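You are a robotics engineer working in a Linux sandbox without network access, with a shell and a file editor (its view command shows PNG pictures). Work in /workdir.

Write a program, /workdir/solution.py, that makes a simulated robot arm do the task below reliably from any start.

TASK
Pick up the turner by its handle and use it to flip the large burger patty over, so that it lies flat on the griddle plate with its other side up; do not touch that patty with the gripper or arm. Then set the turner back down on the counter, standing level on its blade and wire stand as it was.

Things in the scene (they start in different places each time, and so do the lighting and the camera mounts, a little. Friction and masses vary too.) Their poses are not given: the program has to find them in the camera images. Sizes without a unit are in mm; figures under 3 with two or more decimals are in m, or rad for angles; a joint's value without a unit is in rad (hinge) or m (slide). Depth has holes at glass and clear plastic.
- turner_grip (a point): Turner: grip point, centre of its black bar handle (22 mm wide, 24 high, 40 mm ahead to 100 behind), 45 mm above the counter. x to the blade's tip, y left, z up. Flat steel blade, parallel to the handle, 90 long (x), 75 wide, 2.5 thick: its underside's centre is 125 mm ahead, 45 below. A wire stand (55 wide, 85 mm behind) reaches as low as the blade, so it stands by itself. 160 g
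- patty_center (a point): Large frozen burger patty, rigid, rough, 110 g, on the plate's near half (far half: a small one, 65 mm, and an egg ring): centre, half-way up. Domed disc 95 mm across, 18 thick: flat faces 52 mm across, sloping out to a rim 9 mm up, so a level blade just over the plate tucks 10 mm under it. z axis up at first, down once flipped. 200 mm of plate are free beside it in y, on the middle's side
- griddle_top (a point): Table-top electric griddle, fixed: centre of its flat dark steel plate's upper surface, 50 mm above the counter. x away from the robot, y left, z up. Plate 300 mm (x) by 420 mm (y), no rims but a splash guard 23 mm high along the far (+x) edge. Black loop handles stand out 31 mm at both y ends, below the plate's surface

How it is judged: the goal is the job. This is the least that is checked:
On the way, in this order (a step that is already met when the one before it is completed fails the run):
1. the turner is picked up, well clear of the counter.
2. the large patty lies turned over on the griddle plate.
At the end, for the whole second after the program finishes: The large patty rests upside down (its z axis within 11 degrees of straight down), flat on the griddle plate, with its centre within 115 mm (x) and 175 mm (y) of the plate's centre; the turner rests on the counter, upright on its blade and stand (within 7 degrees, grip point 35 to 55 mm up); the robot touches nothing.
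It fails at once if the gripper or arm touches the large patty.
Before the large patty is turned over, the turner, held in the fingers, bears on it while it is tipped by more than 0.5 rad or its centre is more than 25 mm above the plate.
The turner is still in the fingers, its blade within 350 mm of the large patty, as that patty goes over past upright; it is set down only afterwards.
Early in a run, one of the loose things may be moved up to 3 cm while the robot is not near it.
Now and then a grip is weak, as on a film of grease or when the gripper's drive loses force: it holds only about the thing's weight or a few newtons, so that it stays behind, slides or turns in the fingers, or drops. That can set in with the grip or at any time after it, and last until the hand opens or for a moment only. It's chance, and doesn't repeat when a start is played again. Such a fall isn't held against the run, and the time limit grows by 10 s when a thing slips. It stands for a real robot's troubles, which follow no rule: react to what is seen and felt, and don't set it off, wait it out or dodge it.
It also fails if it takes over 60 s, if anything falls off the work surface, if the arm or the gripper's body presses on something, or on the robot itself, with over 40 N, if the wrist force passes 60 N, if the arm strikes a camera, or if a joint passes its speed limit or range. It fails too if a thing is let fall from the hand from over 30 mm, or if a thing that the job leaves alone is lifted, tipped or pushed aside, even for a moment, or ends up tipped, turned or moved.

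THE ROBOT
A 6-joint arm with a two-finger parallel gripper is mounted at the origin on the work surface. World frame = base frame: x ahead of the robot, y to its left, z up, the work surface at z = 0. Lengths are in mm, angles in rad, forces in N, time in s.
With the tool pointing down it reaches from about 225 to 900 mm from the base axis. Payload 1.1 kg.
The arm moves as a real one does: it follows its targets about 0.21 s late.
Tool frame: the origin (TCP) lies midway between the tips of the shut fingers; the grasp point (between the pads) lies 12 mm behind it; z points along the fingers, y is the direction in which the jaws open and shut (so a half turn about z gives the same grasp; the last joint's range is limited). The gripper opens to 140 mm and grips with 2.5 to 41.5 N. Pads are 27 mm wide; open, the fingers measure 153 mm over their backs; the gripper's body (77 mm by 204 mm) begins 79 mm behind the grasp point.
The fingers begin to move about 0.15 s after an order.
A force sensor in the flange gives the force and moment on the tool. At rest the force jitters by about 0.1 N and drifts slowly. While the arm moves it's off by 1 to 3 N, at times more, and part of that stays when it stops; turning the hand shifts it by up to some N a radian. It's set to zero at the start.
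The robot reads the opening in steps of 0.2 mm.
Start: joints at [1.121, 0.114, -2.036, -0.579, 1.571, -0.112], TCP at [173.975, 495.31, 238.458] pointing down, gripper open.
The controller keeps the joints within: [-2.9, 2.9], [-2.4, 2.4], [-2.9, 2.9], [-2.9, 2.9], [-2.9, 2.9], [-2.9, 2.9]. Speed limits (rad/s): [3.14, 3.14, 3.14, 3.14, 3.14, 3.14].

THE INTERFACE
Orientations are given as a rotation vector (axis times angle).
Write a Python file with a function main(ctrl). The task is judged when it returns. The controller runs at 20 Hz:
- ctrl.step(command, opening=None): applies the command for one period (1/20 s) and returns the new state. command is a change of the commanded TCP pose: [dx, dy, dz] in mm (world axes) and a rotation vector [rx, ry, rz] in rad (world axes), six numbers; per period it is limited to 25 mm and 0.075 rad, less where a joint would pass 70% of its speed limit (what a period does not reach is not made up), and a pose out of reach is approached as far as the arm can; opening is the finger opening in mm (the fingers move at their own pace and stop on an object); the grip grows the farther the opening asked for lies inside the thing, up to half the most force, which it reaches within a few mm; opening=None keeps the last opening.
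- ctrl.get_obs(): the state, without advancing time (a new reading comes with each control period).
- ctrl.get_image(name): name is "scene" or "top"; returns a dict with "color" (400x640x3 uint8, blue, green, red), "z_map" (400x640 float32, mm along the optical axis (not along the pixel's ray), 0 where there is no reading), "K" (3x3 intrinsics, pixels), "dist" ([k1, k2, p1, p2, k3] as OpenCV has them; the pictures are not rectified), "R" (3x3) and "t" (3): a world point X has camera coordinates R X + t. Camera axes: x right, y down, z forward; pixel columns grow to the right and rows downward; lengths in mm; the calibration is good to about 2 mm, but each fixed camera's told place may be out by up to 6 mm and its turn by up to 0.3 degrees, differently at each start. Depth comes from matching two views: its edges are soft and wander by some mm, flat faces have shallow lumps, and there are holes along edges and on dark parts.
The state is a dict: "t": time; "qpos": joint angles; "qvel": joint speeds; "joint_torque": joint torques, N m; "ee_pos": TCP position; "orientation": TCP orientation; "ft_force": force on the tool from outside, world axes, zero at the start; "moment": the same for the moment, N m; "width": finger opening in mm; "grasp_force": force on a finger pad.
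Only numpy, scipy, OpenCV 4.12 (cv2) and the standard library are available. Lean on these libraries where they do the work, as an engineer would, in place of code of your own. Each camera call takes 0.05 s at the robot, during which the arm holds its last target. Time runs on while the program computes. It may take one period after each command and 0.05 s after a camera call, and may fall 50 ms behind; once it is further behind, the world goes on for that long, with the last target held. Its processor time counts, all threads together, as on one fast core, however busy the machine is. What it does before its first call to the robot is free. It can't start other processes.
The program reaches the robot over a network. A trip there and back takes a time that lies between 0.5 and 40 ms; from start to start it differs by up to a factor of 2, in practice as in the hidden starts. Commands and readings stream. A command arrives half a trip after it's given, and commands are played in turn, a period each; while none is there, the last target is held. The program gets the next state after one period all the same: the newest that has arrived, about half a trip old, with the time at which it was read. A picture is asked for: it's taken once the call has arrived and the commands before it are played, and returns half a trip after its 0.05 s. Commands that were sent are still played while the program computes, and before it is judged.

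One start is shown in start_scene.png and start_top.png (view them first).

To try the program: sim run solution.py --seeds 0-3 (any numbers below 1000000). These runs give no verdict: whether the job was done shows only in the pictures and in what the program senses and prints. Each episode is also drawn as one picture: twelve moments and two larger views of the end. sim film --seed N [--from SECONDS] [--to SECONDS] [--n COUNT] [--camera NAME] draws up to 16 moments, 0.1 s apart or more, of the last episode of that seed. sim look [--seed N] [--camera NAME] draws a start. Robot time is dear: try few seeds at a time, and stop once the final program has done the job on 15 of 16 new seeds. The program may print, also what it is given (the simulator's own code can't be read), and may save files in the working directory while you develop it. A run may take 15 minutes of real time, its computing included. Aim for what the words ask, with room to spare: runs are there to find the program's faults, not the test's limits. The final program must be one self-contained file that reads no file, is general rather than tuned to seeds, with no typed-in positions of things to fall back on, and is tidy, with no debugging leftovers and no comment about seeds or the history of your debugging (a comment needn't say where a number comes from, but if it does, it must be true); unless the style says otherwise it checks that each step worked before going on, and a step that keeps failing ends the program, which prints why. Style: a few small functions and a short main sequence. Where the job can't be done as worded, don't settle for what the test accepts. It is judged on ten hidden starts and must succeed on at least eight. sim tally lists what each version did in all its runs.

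View /workdir/start_scene.png

View /workdir/start_top.png

```bash
cd /workdir; ls -la; sim --help; sim run --help; sim film --help; sim look --help; nproc; python3 -c "import numpy, scipy, cv2; print(numpy.__version__, scipy.__version__)"; pip list 2>/dev/null
```

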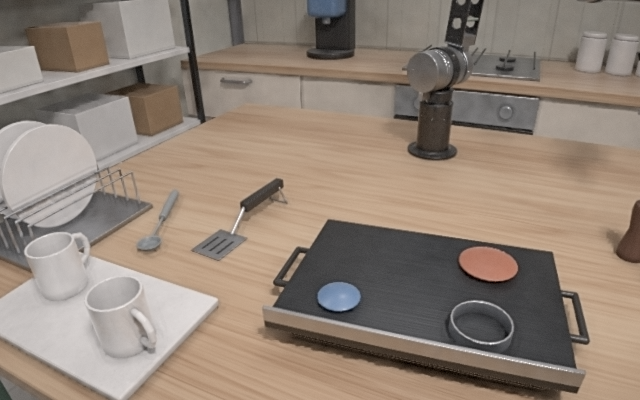

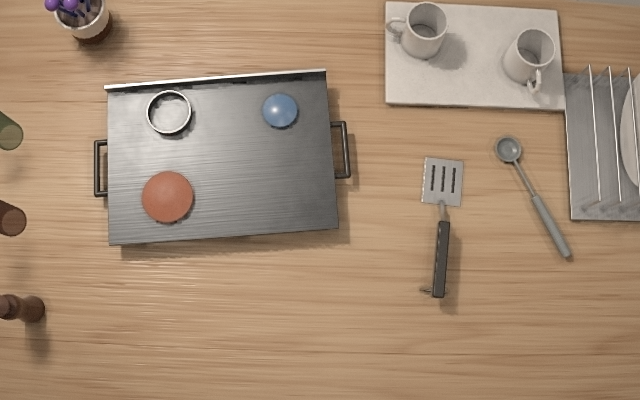

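```text
total 632
drwxr-xr-x  3 agent agent   4096 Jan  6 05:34 .
drwxr-xr-x 23 root  root    4096 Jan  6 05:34 ..
drwxr-xr-x  2 agent agent   4096 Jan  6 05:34 pics
-rw-r--r--  1 agent agent 330591 Jan  1  1970 start_scene.png
-rw-r--r--  1 agent agent 300976 Jan  1  1970 start_top.png
usage: sim [-h] {run,look,film,tally} ...

positional arguments:
  {run,look,film,tally}

options:
  -h, --help            show this help message and exit
usage: sim run [-h] [--seeds SEEDS] [--film] program

positional arguments:
  program

options:
  -h, --help     show this help message and exit
  --seeds SEEDS
  --film
usage: sim film [-h] [--seed SEED] [--from START] [--to STOP] [--n N]
                [--camera CAMERA]

options:
  -h, --help       show this help message and exit
  --seed SEED
  --from START
  --to STOP
  --n N
  --camera CAMERA
usage: sim look [-h] [--seed SEED] [--camera CAMERA]

options:
  -h, --help       show this help message and exit
  --seed SEED
  --camera CAMERA
4
2.3.5 1.16.1
```

```bash
cd /workdir; mkdir -p data; cat > grab.py <<'E'
import numpy as np, pickle, time, os
def main(ctrl):
    o=ctrl.get_obs(); print(o)
    d={n:[ctrl.get_image(n) for _ in range(3)] for n in ("top","scene")}
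    d['obs']=o
    k=len(os.listdir('data'))
    pickle.dump(d,open('data/g%d_%d.pkl'%(k,int(abs(d['top'][0]['t'][0])*1000)),'wb'))
    for n in ("top","scene"):
        i=d[n][0]; print(n,i['K'],i['dist'],i['R'],-i['R'].T@i['t'])
E
sim run grab.py --seeds 0-7; ls data pics; sim tally
```

```text
seed 0: ran (1.72 s)
  peaks (forces smoothed over 0.04 s; joint_speed as a share of its limit): {'wrist_N': 0.01, 'joint_speed': 0.0}
  printed:
    {'t': 0.0, 'qpos': array([ 1.12098869,  0.11381123, -2.03696167, -0.57775486,  1.57080161,
           -0.11202939]), 'qvel': array([ 0.00057713, -0.00054854, -0.00154169, -0.00078043, -0.00111832,
            0.00060038]), 'joint_torque': array([ 2.12555492e-02, -1.45614859e+01,  1.02410421e+01, -2.17485570e+00,
           -7.23883759e-03,  1.09102219e-02]), 'ee_pos': array([173.65270083, 494.62887106, 237.72747983]), 'orientation': array([ 2.56235769,  1.81581965, -0.00305808]), 'ft_force': array([0., 0., 0.]), 'moment': array([-5.93361646e-05, -8.34878792e-04,  5.05026864e-04]), 'grasp_force': 0.0, 'width': 139.66799999999998}
    top [[650.3689493    0.         315.66407907]
     [  0.         650.3689493  201.30996764]
     [  0.           0.           1.        ]] [-0.16251673  0.          0.          0.          0.        ] [[-0.00729164 -0.99997196  0.00170415]
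     [-0.9820981   0.00684049 -0.18824594]
     [ 0.18822901 -0.00304627 -0.98212044]] [ 388.42855685  -72.12512982 1209.34472476]
    scene [[433.27761443   0.         324.36961085]
     [  0.         433.27761443 205.80657682]
     [  0.           0.           1.        ]] [-0.08640484  0.          0.          0.          0.        ] [[-0.38095306  0.92455964  0.00801446]
     [ 0.46299668  0.19826056 -0.86390209]
     [-0.80031796 -0.32539548 -0.50359601]] [1252.74405366  208.49463897  497.01512565]
seed 1: ran (1.73 s)
  peaks (forces smoothed over 0.04 s; joint_speed as a share of its limit): {'wrist_N': 0.01, 'joint_speed': 0.0}
  printed:
    {'t': 0.0, 'qpos': array([ 1.12100241,  0.1138238 , -2.03698079, -0.57776851,  1.57080548,
           -0.11199312]), 'qvel': array([-2.60367632e-04,  4.18331564e-05, -1.36306301e-03, -3.26791994e-04,
            1.21217008e-03,  1.65710104e-03]), 'joint_torque': array([  0.02716623, -14.59722777,  10.2545323 ,  -2.1708079 ,
             0.02288065,   0.02538976]), 'ee_pos': array([173.64277564, 494.62681833, 237.71401326]), 'orientation': array([ 2.56237376,  1.81578762, -0.00308577]), 'ft_force': array([0., 0., 0.]), 'moment': array([0.00967672, 0.00645077, 0.00364629]), 'grasp_force': 0.0, 'width': 139.66799999999998}
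    top [[650.3689493    0.         315.66407907]
     [  0.         650.3689493  201.30996764]
     [  0.           0.           1.        ]] [-0.16251673  0.          0.          0.          0.        ] [[-1.97999790e-02 -9.99792844e-01 -4.71478332e-03]
     [-9.80336188e-01  2.03402839e-02 -1.96283546e-01]
     [ 1.96338785e-01  7.35662620e-04 -9.80535844e-01]] [ 370.92253448  -61.55258156 1230.404123  ]
    scene [[433.27761443   0.         324.36961085]
     [  0.         433.27761443 205.80657682]
     [  0.           0.           1.        ]] [-0.08640484  0.          0.          0.          0.        ] [[-0.34196231  0.93967875  0.00810069]
     [ 0.44736805  0.17037226 -0.87797216]
     [-0.82639192 -0.2966094  -0.47864314]] [1255.53747458  187.08087422  458.64055489]
seed 2: ran (1.7 s)
  peaks (forces smoothed over 0.04 s; joint_speed as a share of its limit): {'wrist_N': 0.01, 'joint_speed': 0.0}
  printed:
    {'t': 0.0, 'qpos': array([ 1.12102086,  0.11382427, -2.03697197, -0.57775614,  1.57079056,
           -0.11198212]), 'qvel': array([-0.00041139, -0.00071431,  0.00044128,  0.00016058,  0.00062534,
           -0.00029014]), 'joint_torque': array([ 2.13534658e-02, -1.46212538e+01,  1.02399769e+01, -2.17539907e+00,
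           -4.76562349e-03, -1.96262058e-02]), 'ee_pos': array([173.63721406, 494.62941693, 237.7160289 ]), 'orientation': array([ 2.56235472,  1.81578851, -0.00307993]), 'ft_force': array([0., 0., 0.]), 'moment': array([-0.00014855,  0.00140582,  0.00106012]), 'grasp_force': 0.0, 'width': 139.66799999999998}
    top [[650.3689493    0.         315.66407907]
     [  0.         650.3689493  201.30996764]
     [  0.           0.           1.        ]] [-0.16251673  0.          0.          0.          0.        ] [[ 0.01435554 -0.99950868  0.02786236]
     [-0.98132288 -0.01942938 -0.19138419]
     [ 0.19183151 -0.02459454 -0.98111966]] [ 382.35192963  -44.59727465 1235.71352426]
    scene [[433.27761443   0.         324.36961085]
     [  0.         433.27761443 205.80657682]
     [  0.           0.           1.        ]] [-0.08640484  0.          0.          0.          0.        ] [[-0.38749339  0.92163458 -0.02094218]
     [ 0.45900396  0.17318379 -0.87139127]
     [-0.79947748 -0.3472709  -0.49014149]] [1272.05237413  214.65155945  482.78437853]
seed 3: ran (1.77 s)
  peaks (forces smoothed over 0.04 s; joint_speed as a share of its limit): {'wrist_N': 0.01, 'joint_speed': 0.0}
  printed:
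    {'t': 0.0, 'qpos': array([ 1.12100756,  0.1138218 , -2.03698567, -0.5777577 ,  1.57082394,
           -0.11200035]), 'qvel': array([-6.10841827e-04,  4.33450924e-04, -1.96334949e-04,  4.01654177e-04,
           -3.47741201e-04, -5.73722247e-06]), 'joint_torque': array([-1.45933791e-03, -1.46616200e+01,  1.02338364e+01, -2.14481993e+00,
            8.09643823e-03, -3.90114924e-03]), 'ee_pos': array([173.6343256 , 494.62538568, 237.71109821]), 'orientation': array([ 2.5623703 ,  1.81580896, -0.00311861]), 'ft_force': array([0., 0., 0.]), 'moment': array([-0.00761794,  0.00119318,  0.00580735]), 'grasp_force': 0.0, 'width': 139.66799999999998}
    top [[650.3689493    0.         315.66407907]
     [  0.         650.3689493  201.30996764]
     [  0.           0.           1.        ]] [-0.16251673  0.          0.          0.          0.        ] [[ 0.02312809 -0.99971141 -0.00649556]
     [-0.98653482 -0.02177004 -0.16209598]
     [ 0.16190779  0.01015706 -0.98675362]] [ 395.38164825  -61.39552697 1236.62385851]
    scene [[433.27761443   0.         324.36961085]
     [  0.         433.27761443 205.80657682]
     [  0.           0.           1.        ]] [-0.08640484  0.          0.          0.          0.        ] [[-0.37331602  0.92767593 -0.00724698]
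     [ 0.46182325  0.17906091 -0.86870966]
     [-0.80458339 -0.32765005 -0.49526862]] [1271.27620569  199.21082591  484.05926816]
seed 4: ran (1.74 s)
  peaks (forces smoothed over 0.04 s; joint_speed as a share of its limit): {'wrist_N': 0.01, 'joint_speed': 0.0}
  printed:
    {'t': 0.0, 'qpos': array([ 1.12100564,  0.11382438, -2.03697584, -0.57774671,  1.57080834,
           -0.11200128]), 'qvel': array([-0.00016085,  0.00011513, -0.00067335, -0.00081698, -0.00066747,
            0.00088846]), 'joint_torque': array([  0.01660003, -14.64240194,  10.2337143 ,  -2.16459017,
            -0.02914148,  -0.01490779]), 'ee_pos': array([173.63931275, 494.6250504 , 237.71270107]), 'orientation': array([ 2.56235857,  1.81579877, -0.00311191]), 'ft_force': array([0., 0., 0.]), 'moment': array([ 0.00135136, -0.0025275 ,  0.01182746]), 'grasp_force': 0.0, 'width': 139.66799999999998}
    top [[650.3689493    0.         315.66407907]
     [  0.         650.3689493  201.30996764]
     [  0.           0.           1.        ]] [-0.16251673  0.          0.          0.          0.        ] [[ 0.09464492 -0.99550515  0.00343897]
     [-0.97573181 -0.0934491  -0.19802703]
     [ 0.19745829  0.01538674 -0.98019053]] [ 371.97860455  -74.65548485 1233.79298598]
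    scene [[433.27761443   0.         324.36961085]
     [  0.         433.27761443 205.80657682]
     [  0.           0.           1.        ]] [-0.08640484  0.          0.          0.          0.        ] [[-0.36046728  0.93274007 -0.00770081]
     [ 0.44189654  0.16349336 -0.88204159]
     [-0.8214565  -0.3213501  -0.47110862]] [1268.84754331  224.2937084   483.69962106]
seed 5: ran (1.72 s)
  peaks (forces smoothed over 0.04 s; joint_speed as a share of its limit): {'wrist_N': 0.01, 'joint_speed': 0.0}
  printed:
    {'t': 0.0, 'qpos': array([ 1.1210086 ,  0.11380984, -2.03697941, -0.57777861,  1.57081095,
           -0.11201851]), 'qvel': array([ 0.0003006 ,  0.0011065 , -0.00091931, -0.00135732,  0.00026477,
            0.00058133]), 'joint_torque': array([ 1.92960902e-02, -1.46923575e+01,  1.02064138e+01, -2.15202740e+00,
           -3.64569866e-02,  1.26972042e-02]), 'ee_pos': array([173.6399041 , 494.6312164 , 237.72348587]), 'orientation': array([ 2.56235907,  1.81583798, -0.00305498]), 'ft_force': array([0., 0., 0.]), 'moment': array([-0.01138264, -0.0040034 , -0.0009711 ]), 'grasp_force': 0.0, 'width': 139.66799999999998}
    top [[650.3689493    0.         315.66407907]
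     [  0.         650.3689493  201.30996764]
     [  0.           0.           1.        ]] [-0.16251673  0.          0.          0.          0.        ] [[-0.01602654 -0.99973621  0.01645181]
     [-0.98276049  0.01271914 -0.18444522]
     [ 0.18418731 -0.01912421 -0.98270509]] [ 380.875822    -49.70948305 1221.46584443]
    scene [[433.27761443   0.         324.36961085]
     [  0.         433.27761443 205.80657682]
     [  0.           0.           1.        ]] [-0.08640484  0.          0.          0.          0.        ] [[-0.38913914  0.9209644   0.01988229]
     [ 0.44082865  0.20513016 -0.87383735]
     [-0.80885155 -0.33127963 -0.48581167]] [1259.07571545  196.28979409  482.8888102 ]
seed 6: ran (1.79 s)
  peaks (forces smoothed over 0.04 s; joint_speed as a share of its limit): {'wrist_N': 0.01, 'joint_speed': 0.0}
  printed:
    {'t': 0.0, 'qpos': array([ 1.12098746,  0.11380758, -2.03697991, -0.57776358,  1.57078601,
           -0.11198449]), 'qvel': array([-0.0006832 ,  0.00087251, -0.00023965, -0.0009126 , -0.00049648,
            0.00097881]), 'joint_torque': array([ 8.12443339e-03, -1.46452788e+01,  1.02381735e+01, -2.13904737e+00,
            2.13198757e-02,  1.21956209e-02]), 'ee_pos': array([173.65397862, 494.62168069, 237.72212167]), 'orientation': array([ 2.56238607,  1.81575101, -0.00305425]), 'ft_force': array([0., 0., 0.]), 'moment': array([ 0.00140788, -0.00761744,  0.00525251]), 'grasp_force': 0.0, 'width': 139.66799999999998}
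    top [[650.3689493    0.         315.66407907]
     [  0.         650.3689493  201.30996764]
     [  0.           0.           1.        ]] [-0.16251673  0.          0.          0.          0.        ] [[ 0.0126047  -0.99991437  0.00351834]
     [-0.9849483  -0.0130225  -0.17235792]
     [ 0.17238898 -0.00129286 -0.98502811]] [ 408.04244144  -75.70728777 1223.87473409]
    scene [[433.27761443   0.         324.36961085]
     [  0.         433.27761443 205.80657682]
     [  0.           0.           1.        ]] [-0.08640484  0.          0.          0.          0.        ] [[-0.36026799  0.93284717  0.00176988]
     [ 0.46421635  0.18092659 -0.86704599]
     [-0.80914162 -0.31154731 -0.49822496]] [1254.40654378  202.69607195  489.55624806]
seed 7: ran (1.8 s)
  peaks (forces smoothed over 0.04 s; joint_speed as a share of its limit): {'wrist_N': 0.01, 'joint_speed': 0.0}
  printed:
    {'t': 0.0, 'qpos': array([ 1.12099249,  0.11382484, -2.03698283, -0.57778388,  1.57080845,
           -0.11201407]), 'qvel': array([-5.11426182e-04, -1.25908709e-04, -2.64882890e-04, -1.67319491e-04,
            8.95730129e-04, -9.96795479e-05]), 'joint_torque': array([  0.01589228, -14.61454814,  10.21608125,  -2.11305349,
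            -0.02565066,  -0.03789775]), 'ee_pos': array([173.64822298, 494.62780866, 237.71486513]), 'orientation': array([ 2.56237075,  1.81580671, -0.00307117]), 'ft_force': array([0., 0., 0.]), 'moment': array([ 0.00897658, -0.00312886, -0.00828812]), 'grasp_force': 0.0, 'width': 139.66799999999998}
    top [[650.3689493    0.         315.66407907]
     [  0.         650.3689493  201.30996764]
     [  0.           0.           1.        ]] [-0.16251673  0.          0.          0.          0.        ] [[ 0.02939265 -0.99950378 -0.01132573]
     [-0.97922667 -0.02651845 -0.20102711]
     [ 0.20062701  0.01699918 -0.9795202 ]] [ 367.71881979  -70.9796619  1214.42036836]
    scene [[433.27761443   0.         324.36961085]
     [  0.         433.27761443 205.80657682]
     [  0.           0.           1.        ]] [-0.08640484  0.          0.          0.          0.        ] [[-0.36856436  0.92932858 -0.02255447]
     [ 0.44942811  0.15689617 -0.87943048]
     [-0.81374117 -0.33426334 -0.47549273]] [1246.9930337   191.31343872  457.97940569]
8 run
data:
g0_84494.pkl
g1_48394.pkl
g2_71351.pkl
g3_62489.pkl
g4_85150.pkl
g5_63687.pkl
g6_113768.pkl
g7_67998.pkl

pics:
version 1, grab.py: 8 runs, on seeds 0-7; peak wrist force 0 N, highest fall 0 mm, largest shift of a thing to be left alone 0 mm
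The program as it stands hasn't run.
```

```bash
cd /workdir; cat > v.py <<'E'
import pickle,glob,cv2,numpy as np
fs=sorted(glob.glob('data/g*.pkl'))
D=[pickle.load(open(f,'rb')) for f in fs]
for n in ('top','scene'):
    cv2.imwrite(f'm_{n}.png',np.vstack([np.hstack([D[i*2+j][n][0]['color'] for j in range(2)]) for i in range(4)]))
def hm(im):
    z=im['z_map'];u,v=np.meshgrid(np.arange(640.),np.arange(400.))
    p=cv2.undistortPoints(np.dstack([u,v]).reshape(-1,1,2),im['K'],im['dist']).reshape(400,640,2)
    X=(np.dstack([p*z[...,None],z])-im['t'])@im['R']
    c=cv2.applyColorMap(np.clip((X[...,2]+10)*255/100,0,255).astype('u1'),cv2.COLORMAP_TURBO);c[z==0]=0
    return c
cv2.imwrite('m_h.png',np.vstack([np.hstack([hm(D[i][n][0]) for n in ('top','scene')]) for i in range(4)]))
E
python3 v.py
```

View /workdir/m_top.png

View /workdir/m_scene.png

View /workdir/m_h.png

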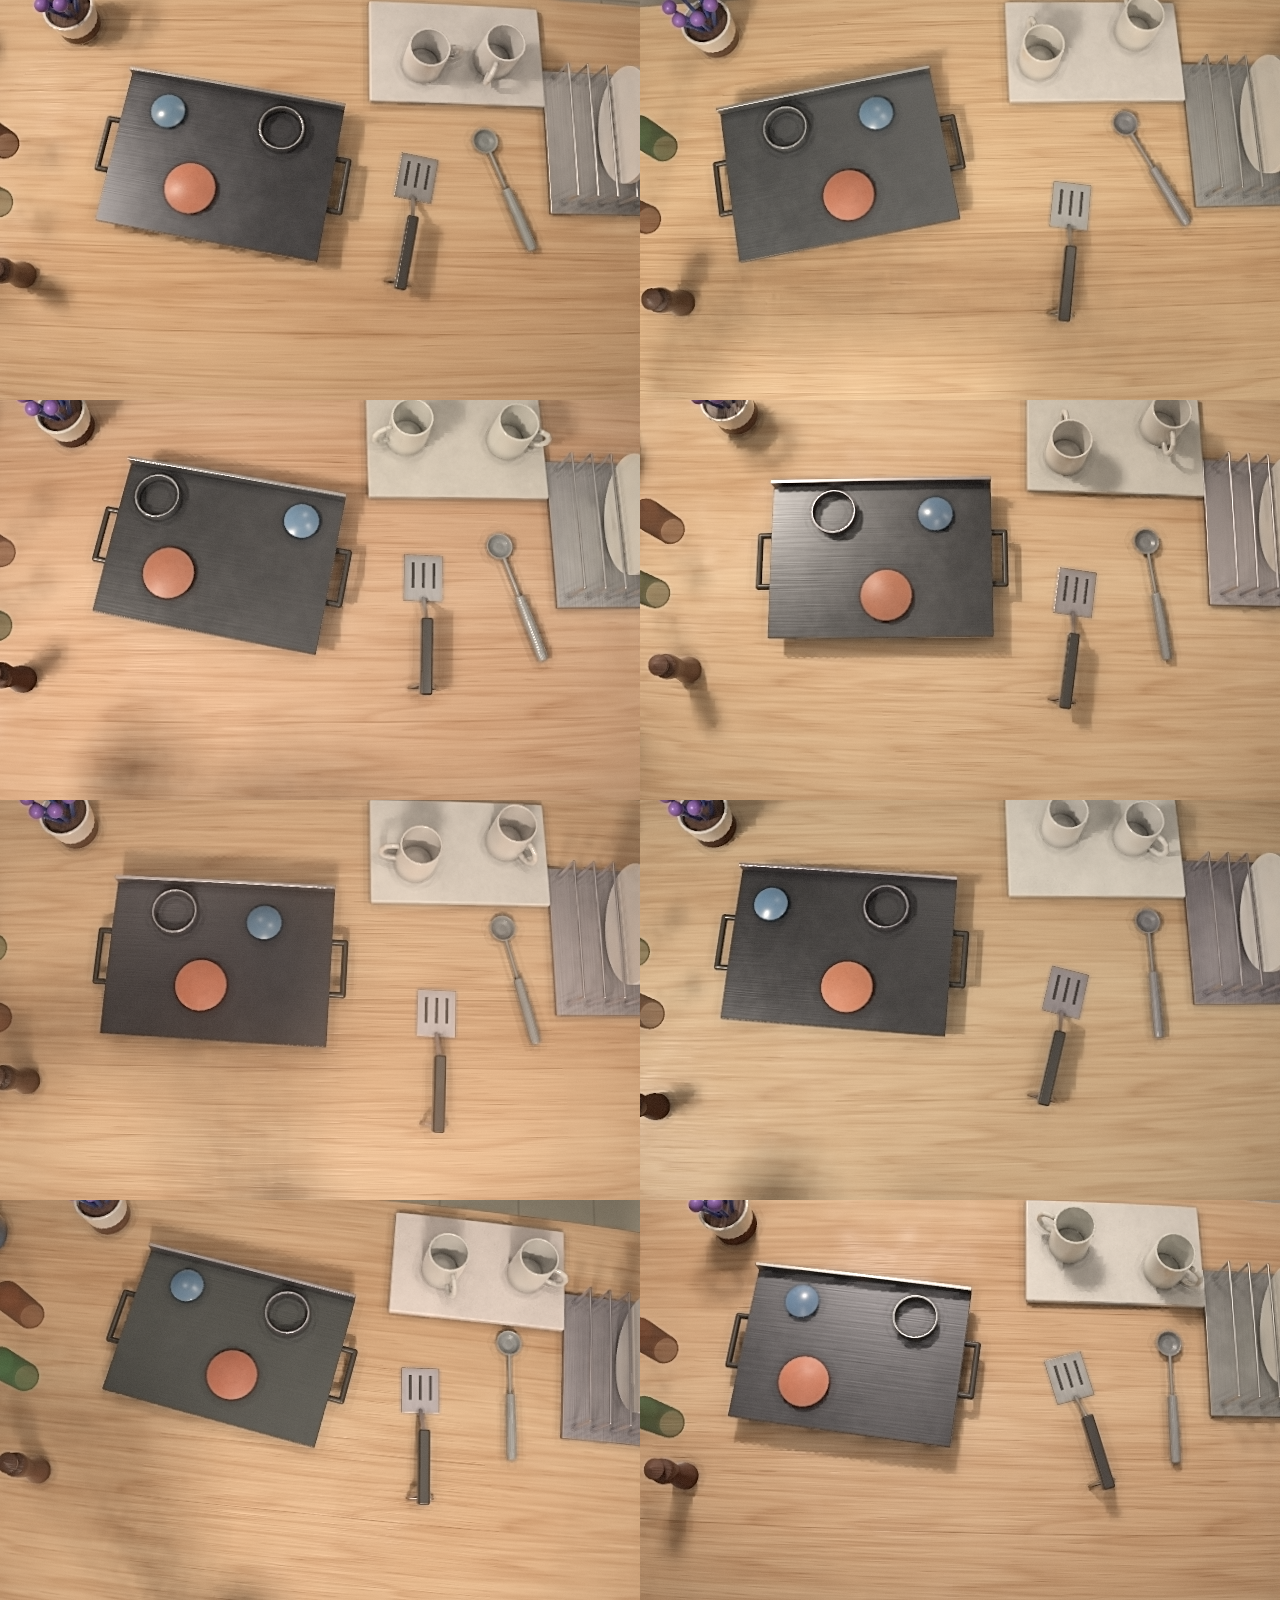

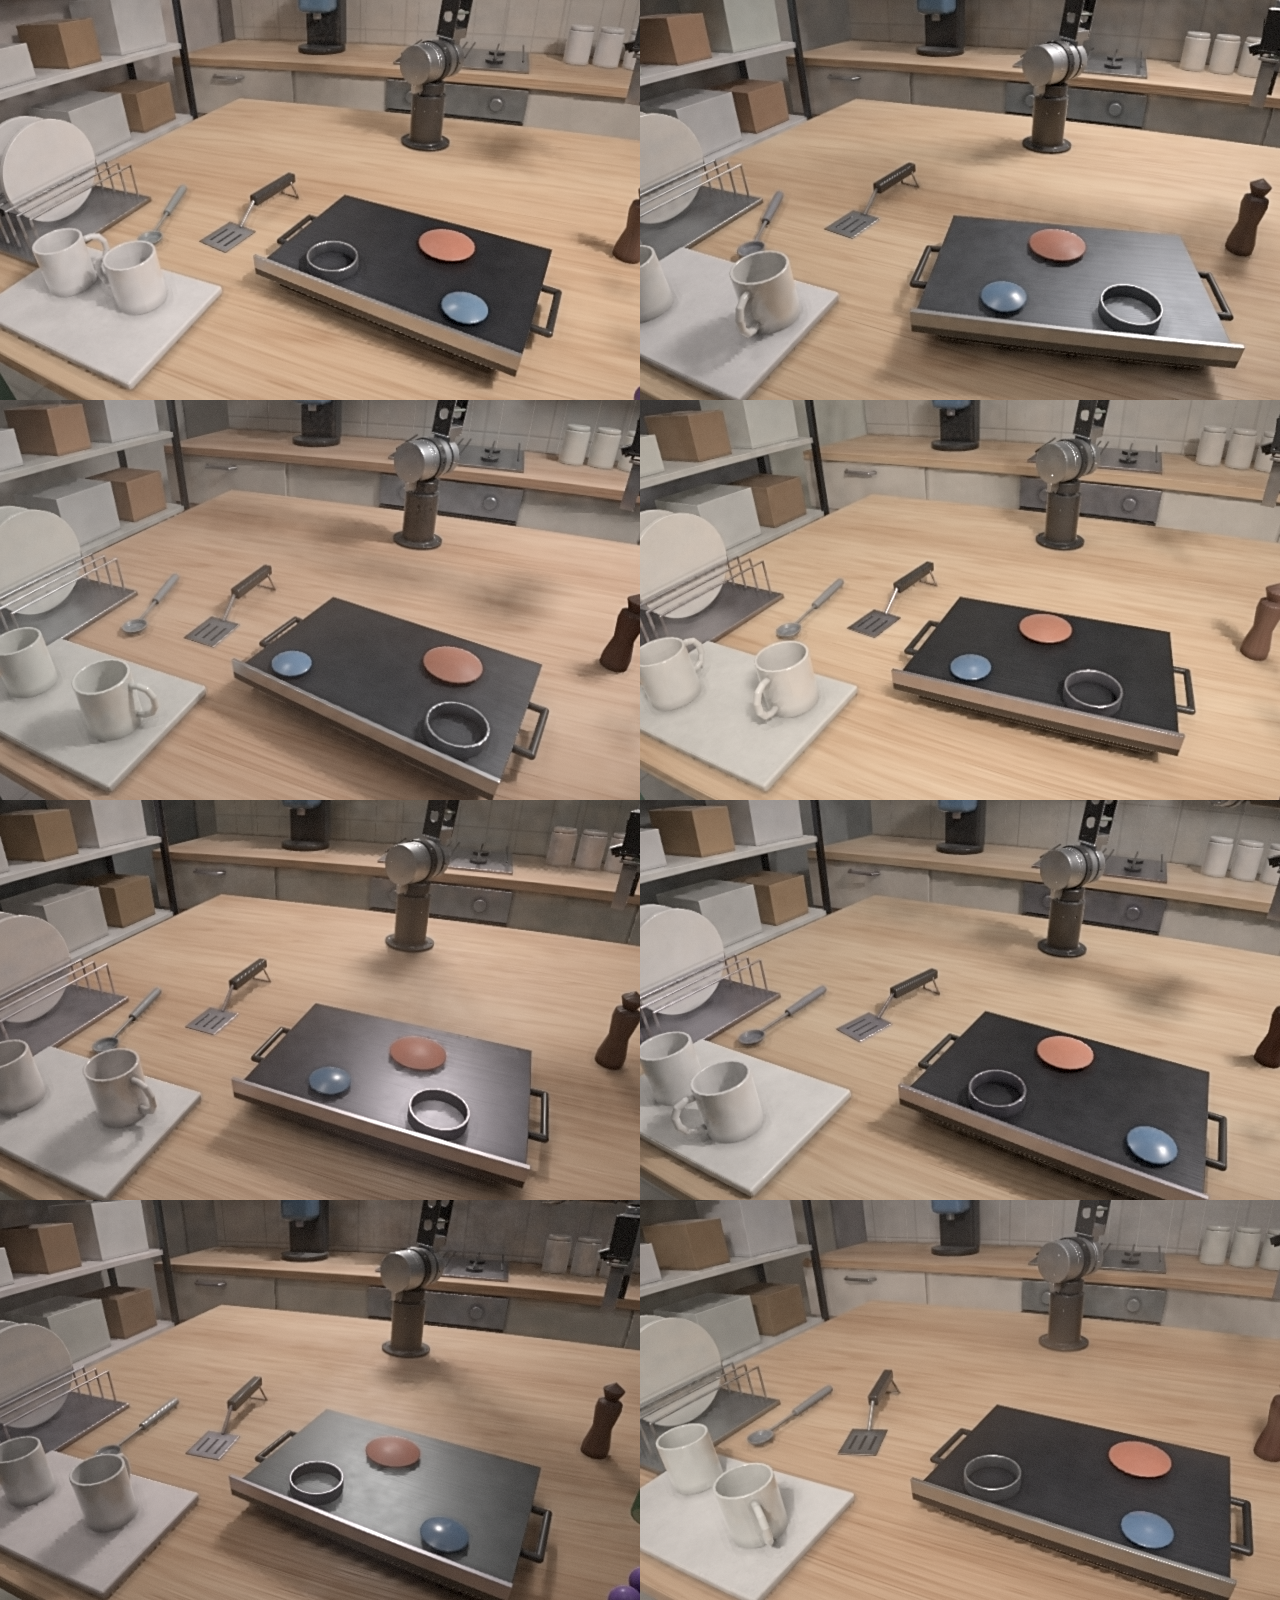

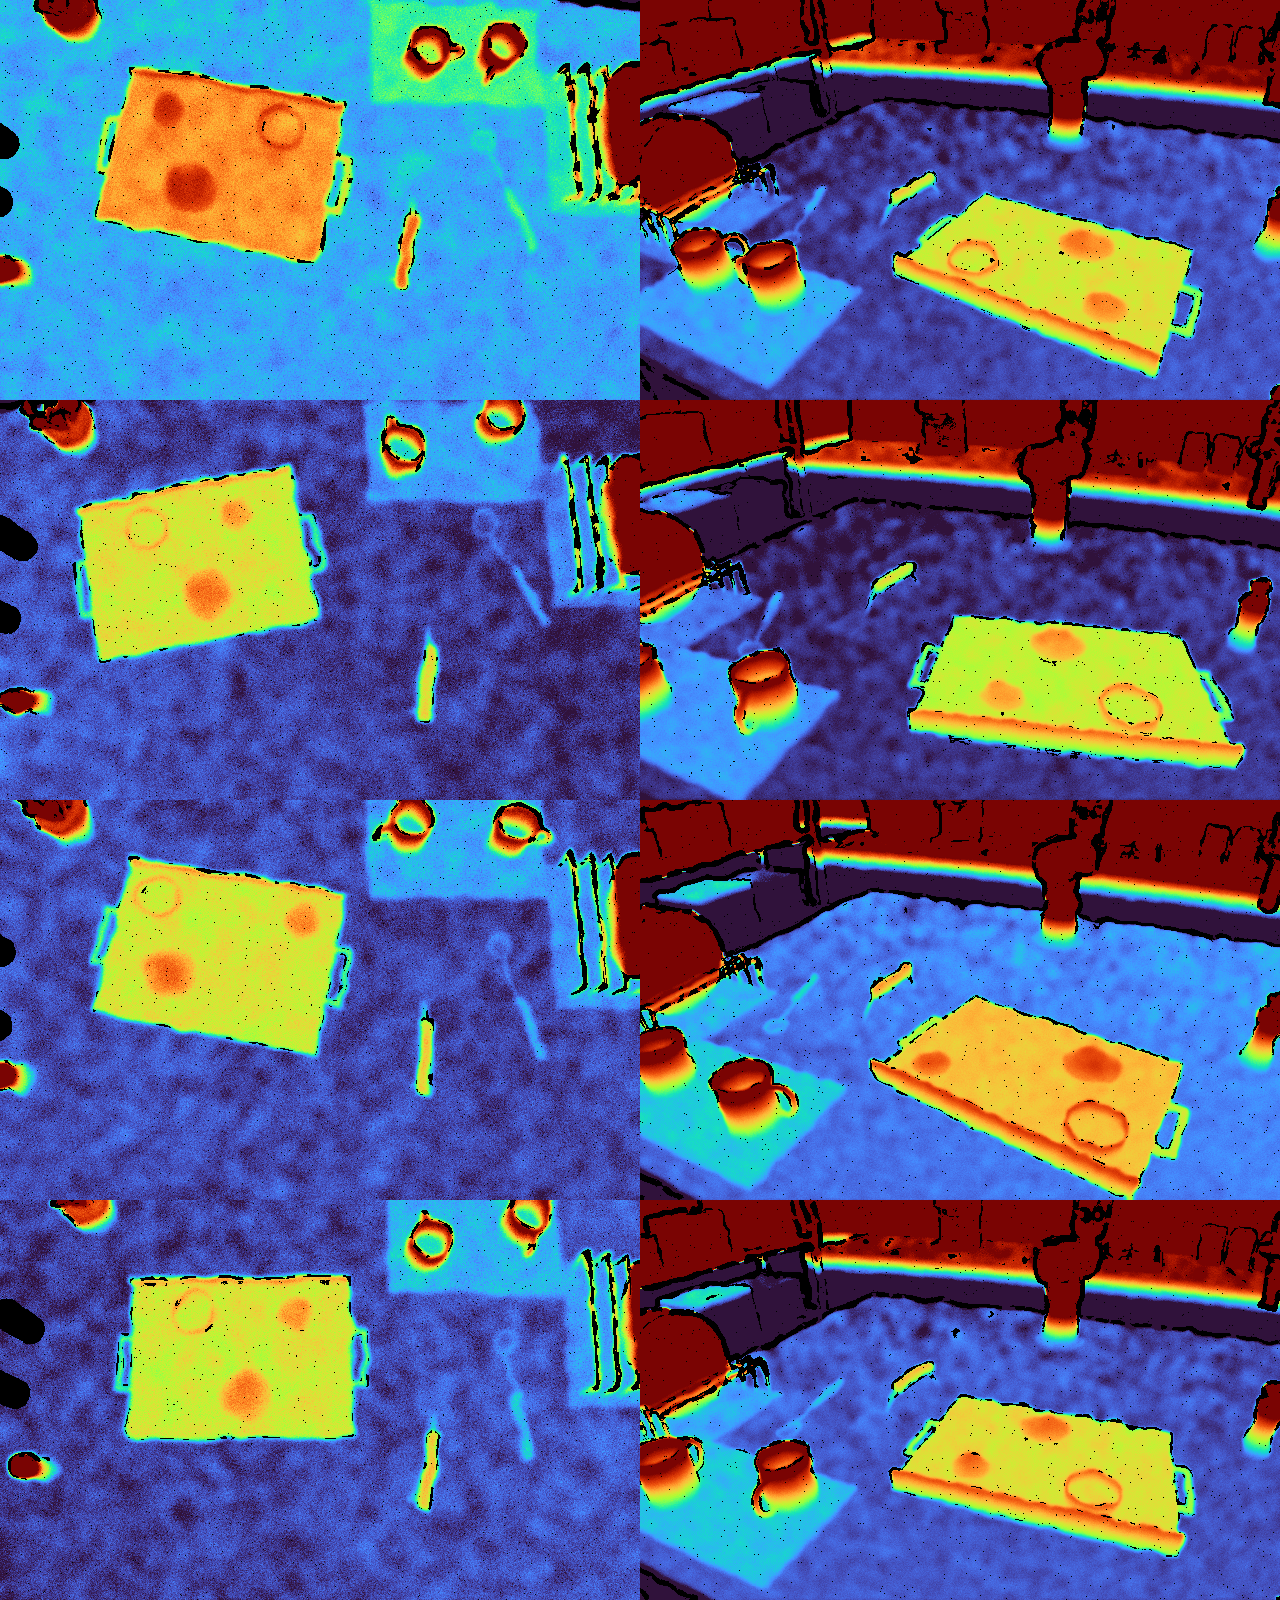

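```bash
cd /workdir; cat > per.py <<'E'
import cv2
import numpy as np
from scipy.spatial.transform import Rotation as Rot

PLATE_Z = 50.0
PLATE_SIZE = np.array([300.0, 420.0])
PATTY_R = 47.5

class View:
    """One camera picture as a cloud of world points, levelled on the counter."""
    _rays = {}
    def __init__(self, img, name, level=None):
        self.color, self.img = img["color"], img
        self.eye = -img["R"].T @ img["t"]
        if name not in View._rays:
            uv = np.dstack(np.meshgrid(np.arange(640.0), np.arange(400.0))).reshape(-1, 1, 2)
            xy = cv2.undistortPoints(uv, img["K"], img["dist"]).reshape(400, 640, 2)
            View._rays[name] = (np.dstack([xy, np.ones((400, 640))]) @ img["R"]).astype(np.float32)
        self.rays = View._rays[name]
        z = cv2.medianBlur(img["z_map"], 3)
        self.valid = z > 0
        P = (self.rays * z[..., None] + self.eye).astype(np.float32)
        s = P[::6, ::6][self.valid[::6, ::6]]
        s = s[(s[:,0]>150)&(s[:,0]<900)&(abs(s[:,1])<500)]
        A = np.c_[s[:, :2], np.ones(len(s))]
        c = np.array([0, 0, np.percentile(s[:, 2], 30)])
        for tol in (12, 7, 5, 4):
            k = abs(s[:, 2] - A @ c) < tol
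            c = np.linalg.lstsq(A[k], s[k, 2], rcond=None)[0]
        self.level=c
        floor = P[..., 0] * c[0] + P[..., 1] * c[1] + c[2]
        k = self.eye[2] / (self.eye[2] - floor)
        self.points = ((P - self.eye) * k[..., None] + self.eye)
        self.height = np.where(self.valid, self.points[..., 2], np.nan)
    def on_plane(self, mask, z):
        r = self.rays[mask]
        return (self.eye + r * ((z - self.eye[2]) / r[:, 2:]))[:, :2].astype(np.float32)

def blobs(mask, amin):
    n, lab, st, _ = cv2.connectedComponentsWithStats(mask.astype(np.uint8), connectivity=4)
    return [lab == i for i in np.argsort(-st[:, 4]) if i and st[i, 4] >= amin]
def rect(xy):
    c,(a,b),ang=cv2.minAreaRect(xy); ang=np.radians(ang)
    if a<b: a,b,ang=b,a,ang+np.pi/2
    return np.array(c),a,b,(ang+np.pi/2)%np.pi-np.pi/2
if __name__=='__main__':
  import pickle,glob,time
  crops=[]
  for f in sorted(glob.glob('data/g*.pkl')):
    d=pickle.load(open(f,'rb')); View._rays={}
    print(f)
    for name in('top','scene'):
        t=time.time();v=View(d[name][0],name); print(' ',name,v.level.round(4),round(time.time()-t,3))
        m=(v.height>30)&(v.height<85)
        if name=='top':
          for b in blobs(m,300):
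            z=np.median(v.height[b]); 
            if b.sum()>10000: b=cv2.morphologyEx(cv2.morphologyEx(b.astype('u1'),cv2.MORPH_CLOSE,np.ones((5,5))),cv2.MORPH_OPEN,np.ones((15,15)))>0
            c,a,w,ang=rect(v.on_plane(b,z))
            if b.sum()>10000 or (w<50 and a>120 and c[1]>-450): 
                print('   ',b.sum(),round(z,1),c.round(),round(a),round(w),round(ang,3),np.median(v.color[b],0))
                if b.sum()<10000:
                    yy,xx=np.nonzero(b);y,x=int(yy.mean()),int(xx.mean()); crops.append(cv2.resize(v.color[y-120:y+55,x-40:x+40],None,fx=3,fy=3,interpolation=cv2.INTER_CUBIC))
        hsv=cv2.cvtColor(v.color,cv2.COLOR_BGR2HSV)
        m=(hsv[...,1]>70)&((hsv[...,0]<12)|(hsv[...,0]>170))&(v.height>45)&(v.height<80)
        b=blobs(m,100)[0]; xy=v.on_plane(b,59); print('    patty',xy.mean(0),cv2.minEnclosingCircle(xy),np.median(hsv[b],0))
  cv2.imwrite('c.png',np.hstack(crops))
E
python3 per.py
```

View /workdir/c.png

```text
data/g0_84494.pkl
  top [2.90000e-03 8.00000e-04 1.08782e+01] 0.051
    35233 50.3 [691. 106.] 430 318 1.398 [78. 80. 85.]
    956 50.5 [ 527. -243.] 147 29 -0.202 [60. 68. 76.]
    patty [633.2069  159.40297] ((632.7930908203125, 159.7392578125), 51.93775177001953) [  8. 125. 196.]
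  scene [-1.0000e-04  4.8000e-03 -2.5921e+00] 0.041
    patty [633.726  163.1118] ((631.5211181640625, 161.9468231201172), 56.74957275390625) [  7. 109. 193.]
data/g1_48394.pkl
  top [-4.0000e-04  4.9000e-03 -2.6821e+00] 0.036
    34472 50.3 [693. 165.] 426 320 -1.404 [87. 92. 94.]
    1056 50.4 [ 454. -260.] 143 30 -0.17 [72. 82. 91.]
    patty [622.35547 137.46867] ((623.0436401367188, 137.56687927246094), 51.35135269165039) [  9. 126. 193.]
  scene [ 2.0000e-04  2.3000e-03 -5.5446e+00] 0.028
    patty [642.20996 125.06981] ((641.0253295898438, 128.69068908691406), 48.275794982910156) [  7.  95. 167.]
data/g2_71351.pkl
  top [-1.200e-03  1.300e-03 -1.925e+00] 0.034
    35928 50.6 [707. 103.] 428 317 1.384 [81. 85. 90.]
    897 50.5 [ 507. -270.] 135 25 -0.101 [ 84.  93. 102.]
    patty [664.86993 193.67566] ((665.193359375, 193.72592163085938), 51.82452392578125) [  9. 121. 197.]
  scene [-5.0000e-03  3.4000e-03  8.6471e+00] 0.028
    patty [656.14124 188.52199] ((654.8704223632812, 190.57423400878906), 52.12825012207031) [  8.  94. 169.]
data/g3_62489.pkl
  top [ 4.0000e-04 -3.7000e-03 -2.7399e+00] 0.031
    35404 50.4 [673.  96.] 427 315 -1.557 [ 95. 103. 108.]
    937 51.5 [ 469. -259.] 146 30 -0.164 [65. 73. 80.]
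    patty [597.60156   79.205315] ((597.6651611328125, 79.63287353515625), 51.548099517822266) [  9. 120. 187.]
  scene [-0.0002 -0.0023 -0.0338] 0.027
    patty [604.02277  85.59605] ((601.2879638671875, 86.27910614013672), 57.69864273071289) [  8. 106. 191.]
data/g4_85150.pkl
  top [ 0.0017 -0.0044 -0.2422] 0.032
    35558 50.2 [693. 107.] 424 316 1.53 [69. 73. 83.]
    1010 51.9 [ 451. -299.] 146 29 -0.03 [ 92. 108. 127.]
    patty [639.39276 134.35257] ((639.5081176757812, 134.36717224121094), 53.626609802246094) [  8. 133. 186.]
  scene [ 1.200e-03 -6.000e-04  8.541e-01] 0.028
    patty [844.29407 133.64493] ((837.203369140625, 109.13272094726562), 203.19935607910156) [ 11.  78. 104.]
data/g5_63687.pkl
  top [ 9.0000e-04  6.0000e-04 -3.9157e+00] 0.031
    34808 49.8 [709. 144.] 423 315 1.481 [70. 72. 76.]
    1010 52.1 [ 477. -245.] 146 27 -0.291 [67. 75. 81.]
    patty [629.26587 126.57614] ((630.0413208007812, 126.2041244506836), 52.26697540283203) [  9. 127. 206.]
  scene [-3.4000e-03 -2.5000e-03  6.5613e+00] 0.028
    patty [632.4749   125.681915] ((630.6587524414062, 125.60404968261719), 60.32554626464844) [  8. 105. 194.]
data/g6_113768.pkl
  top [-1.4000e-03 -5.0000e-04 -8.1414e+00] 0.031
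    33787 50.1 [713. 118.] 432 317 1.396 [77. 84. 87.]
    1007 50.8 [ 508. -261.] 145 33 0.067 [ 85.  95. 104.]
    patty [644.71674 104.79329] ((645.1536254882812, 104.79808044433594), 51.2218132019043) [  8. 128. 183.]
  scene [-3.2000e-03  5.0000e-04  4.6676e+00] 0.028
    patty [649.9641 109.9901] ((645.4923706054688, 106.97544860839844), 46.67228698730469) [  6.  82. 143.]
data/g7_67998.pkl
  top [ 4.200e-03 -1.700e-03 -3.832e+00] 0.03
    34663 50.2 [699. 152.] 431 316 1.458 [104. 107. 112.]
    995 50.8 [ 523. -309.] 147 29 0.325 [67. 73. 81.]
    patty [634.07263 231.51678] ((634.5408935546875, 231.5218048095703), 51.675540924072266) [  8. 123. 202.]
  scene [-3.7000e-03 -4.0000e-04  3.1978e+00] 0.028
    patty [635.46075 236.0882 ] ((630.7490844726562, 237.61001586914062), 59.66581344604492) [  7. 110. 186.]
```

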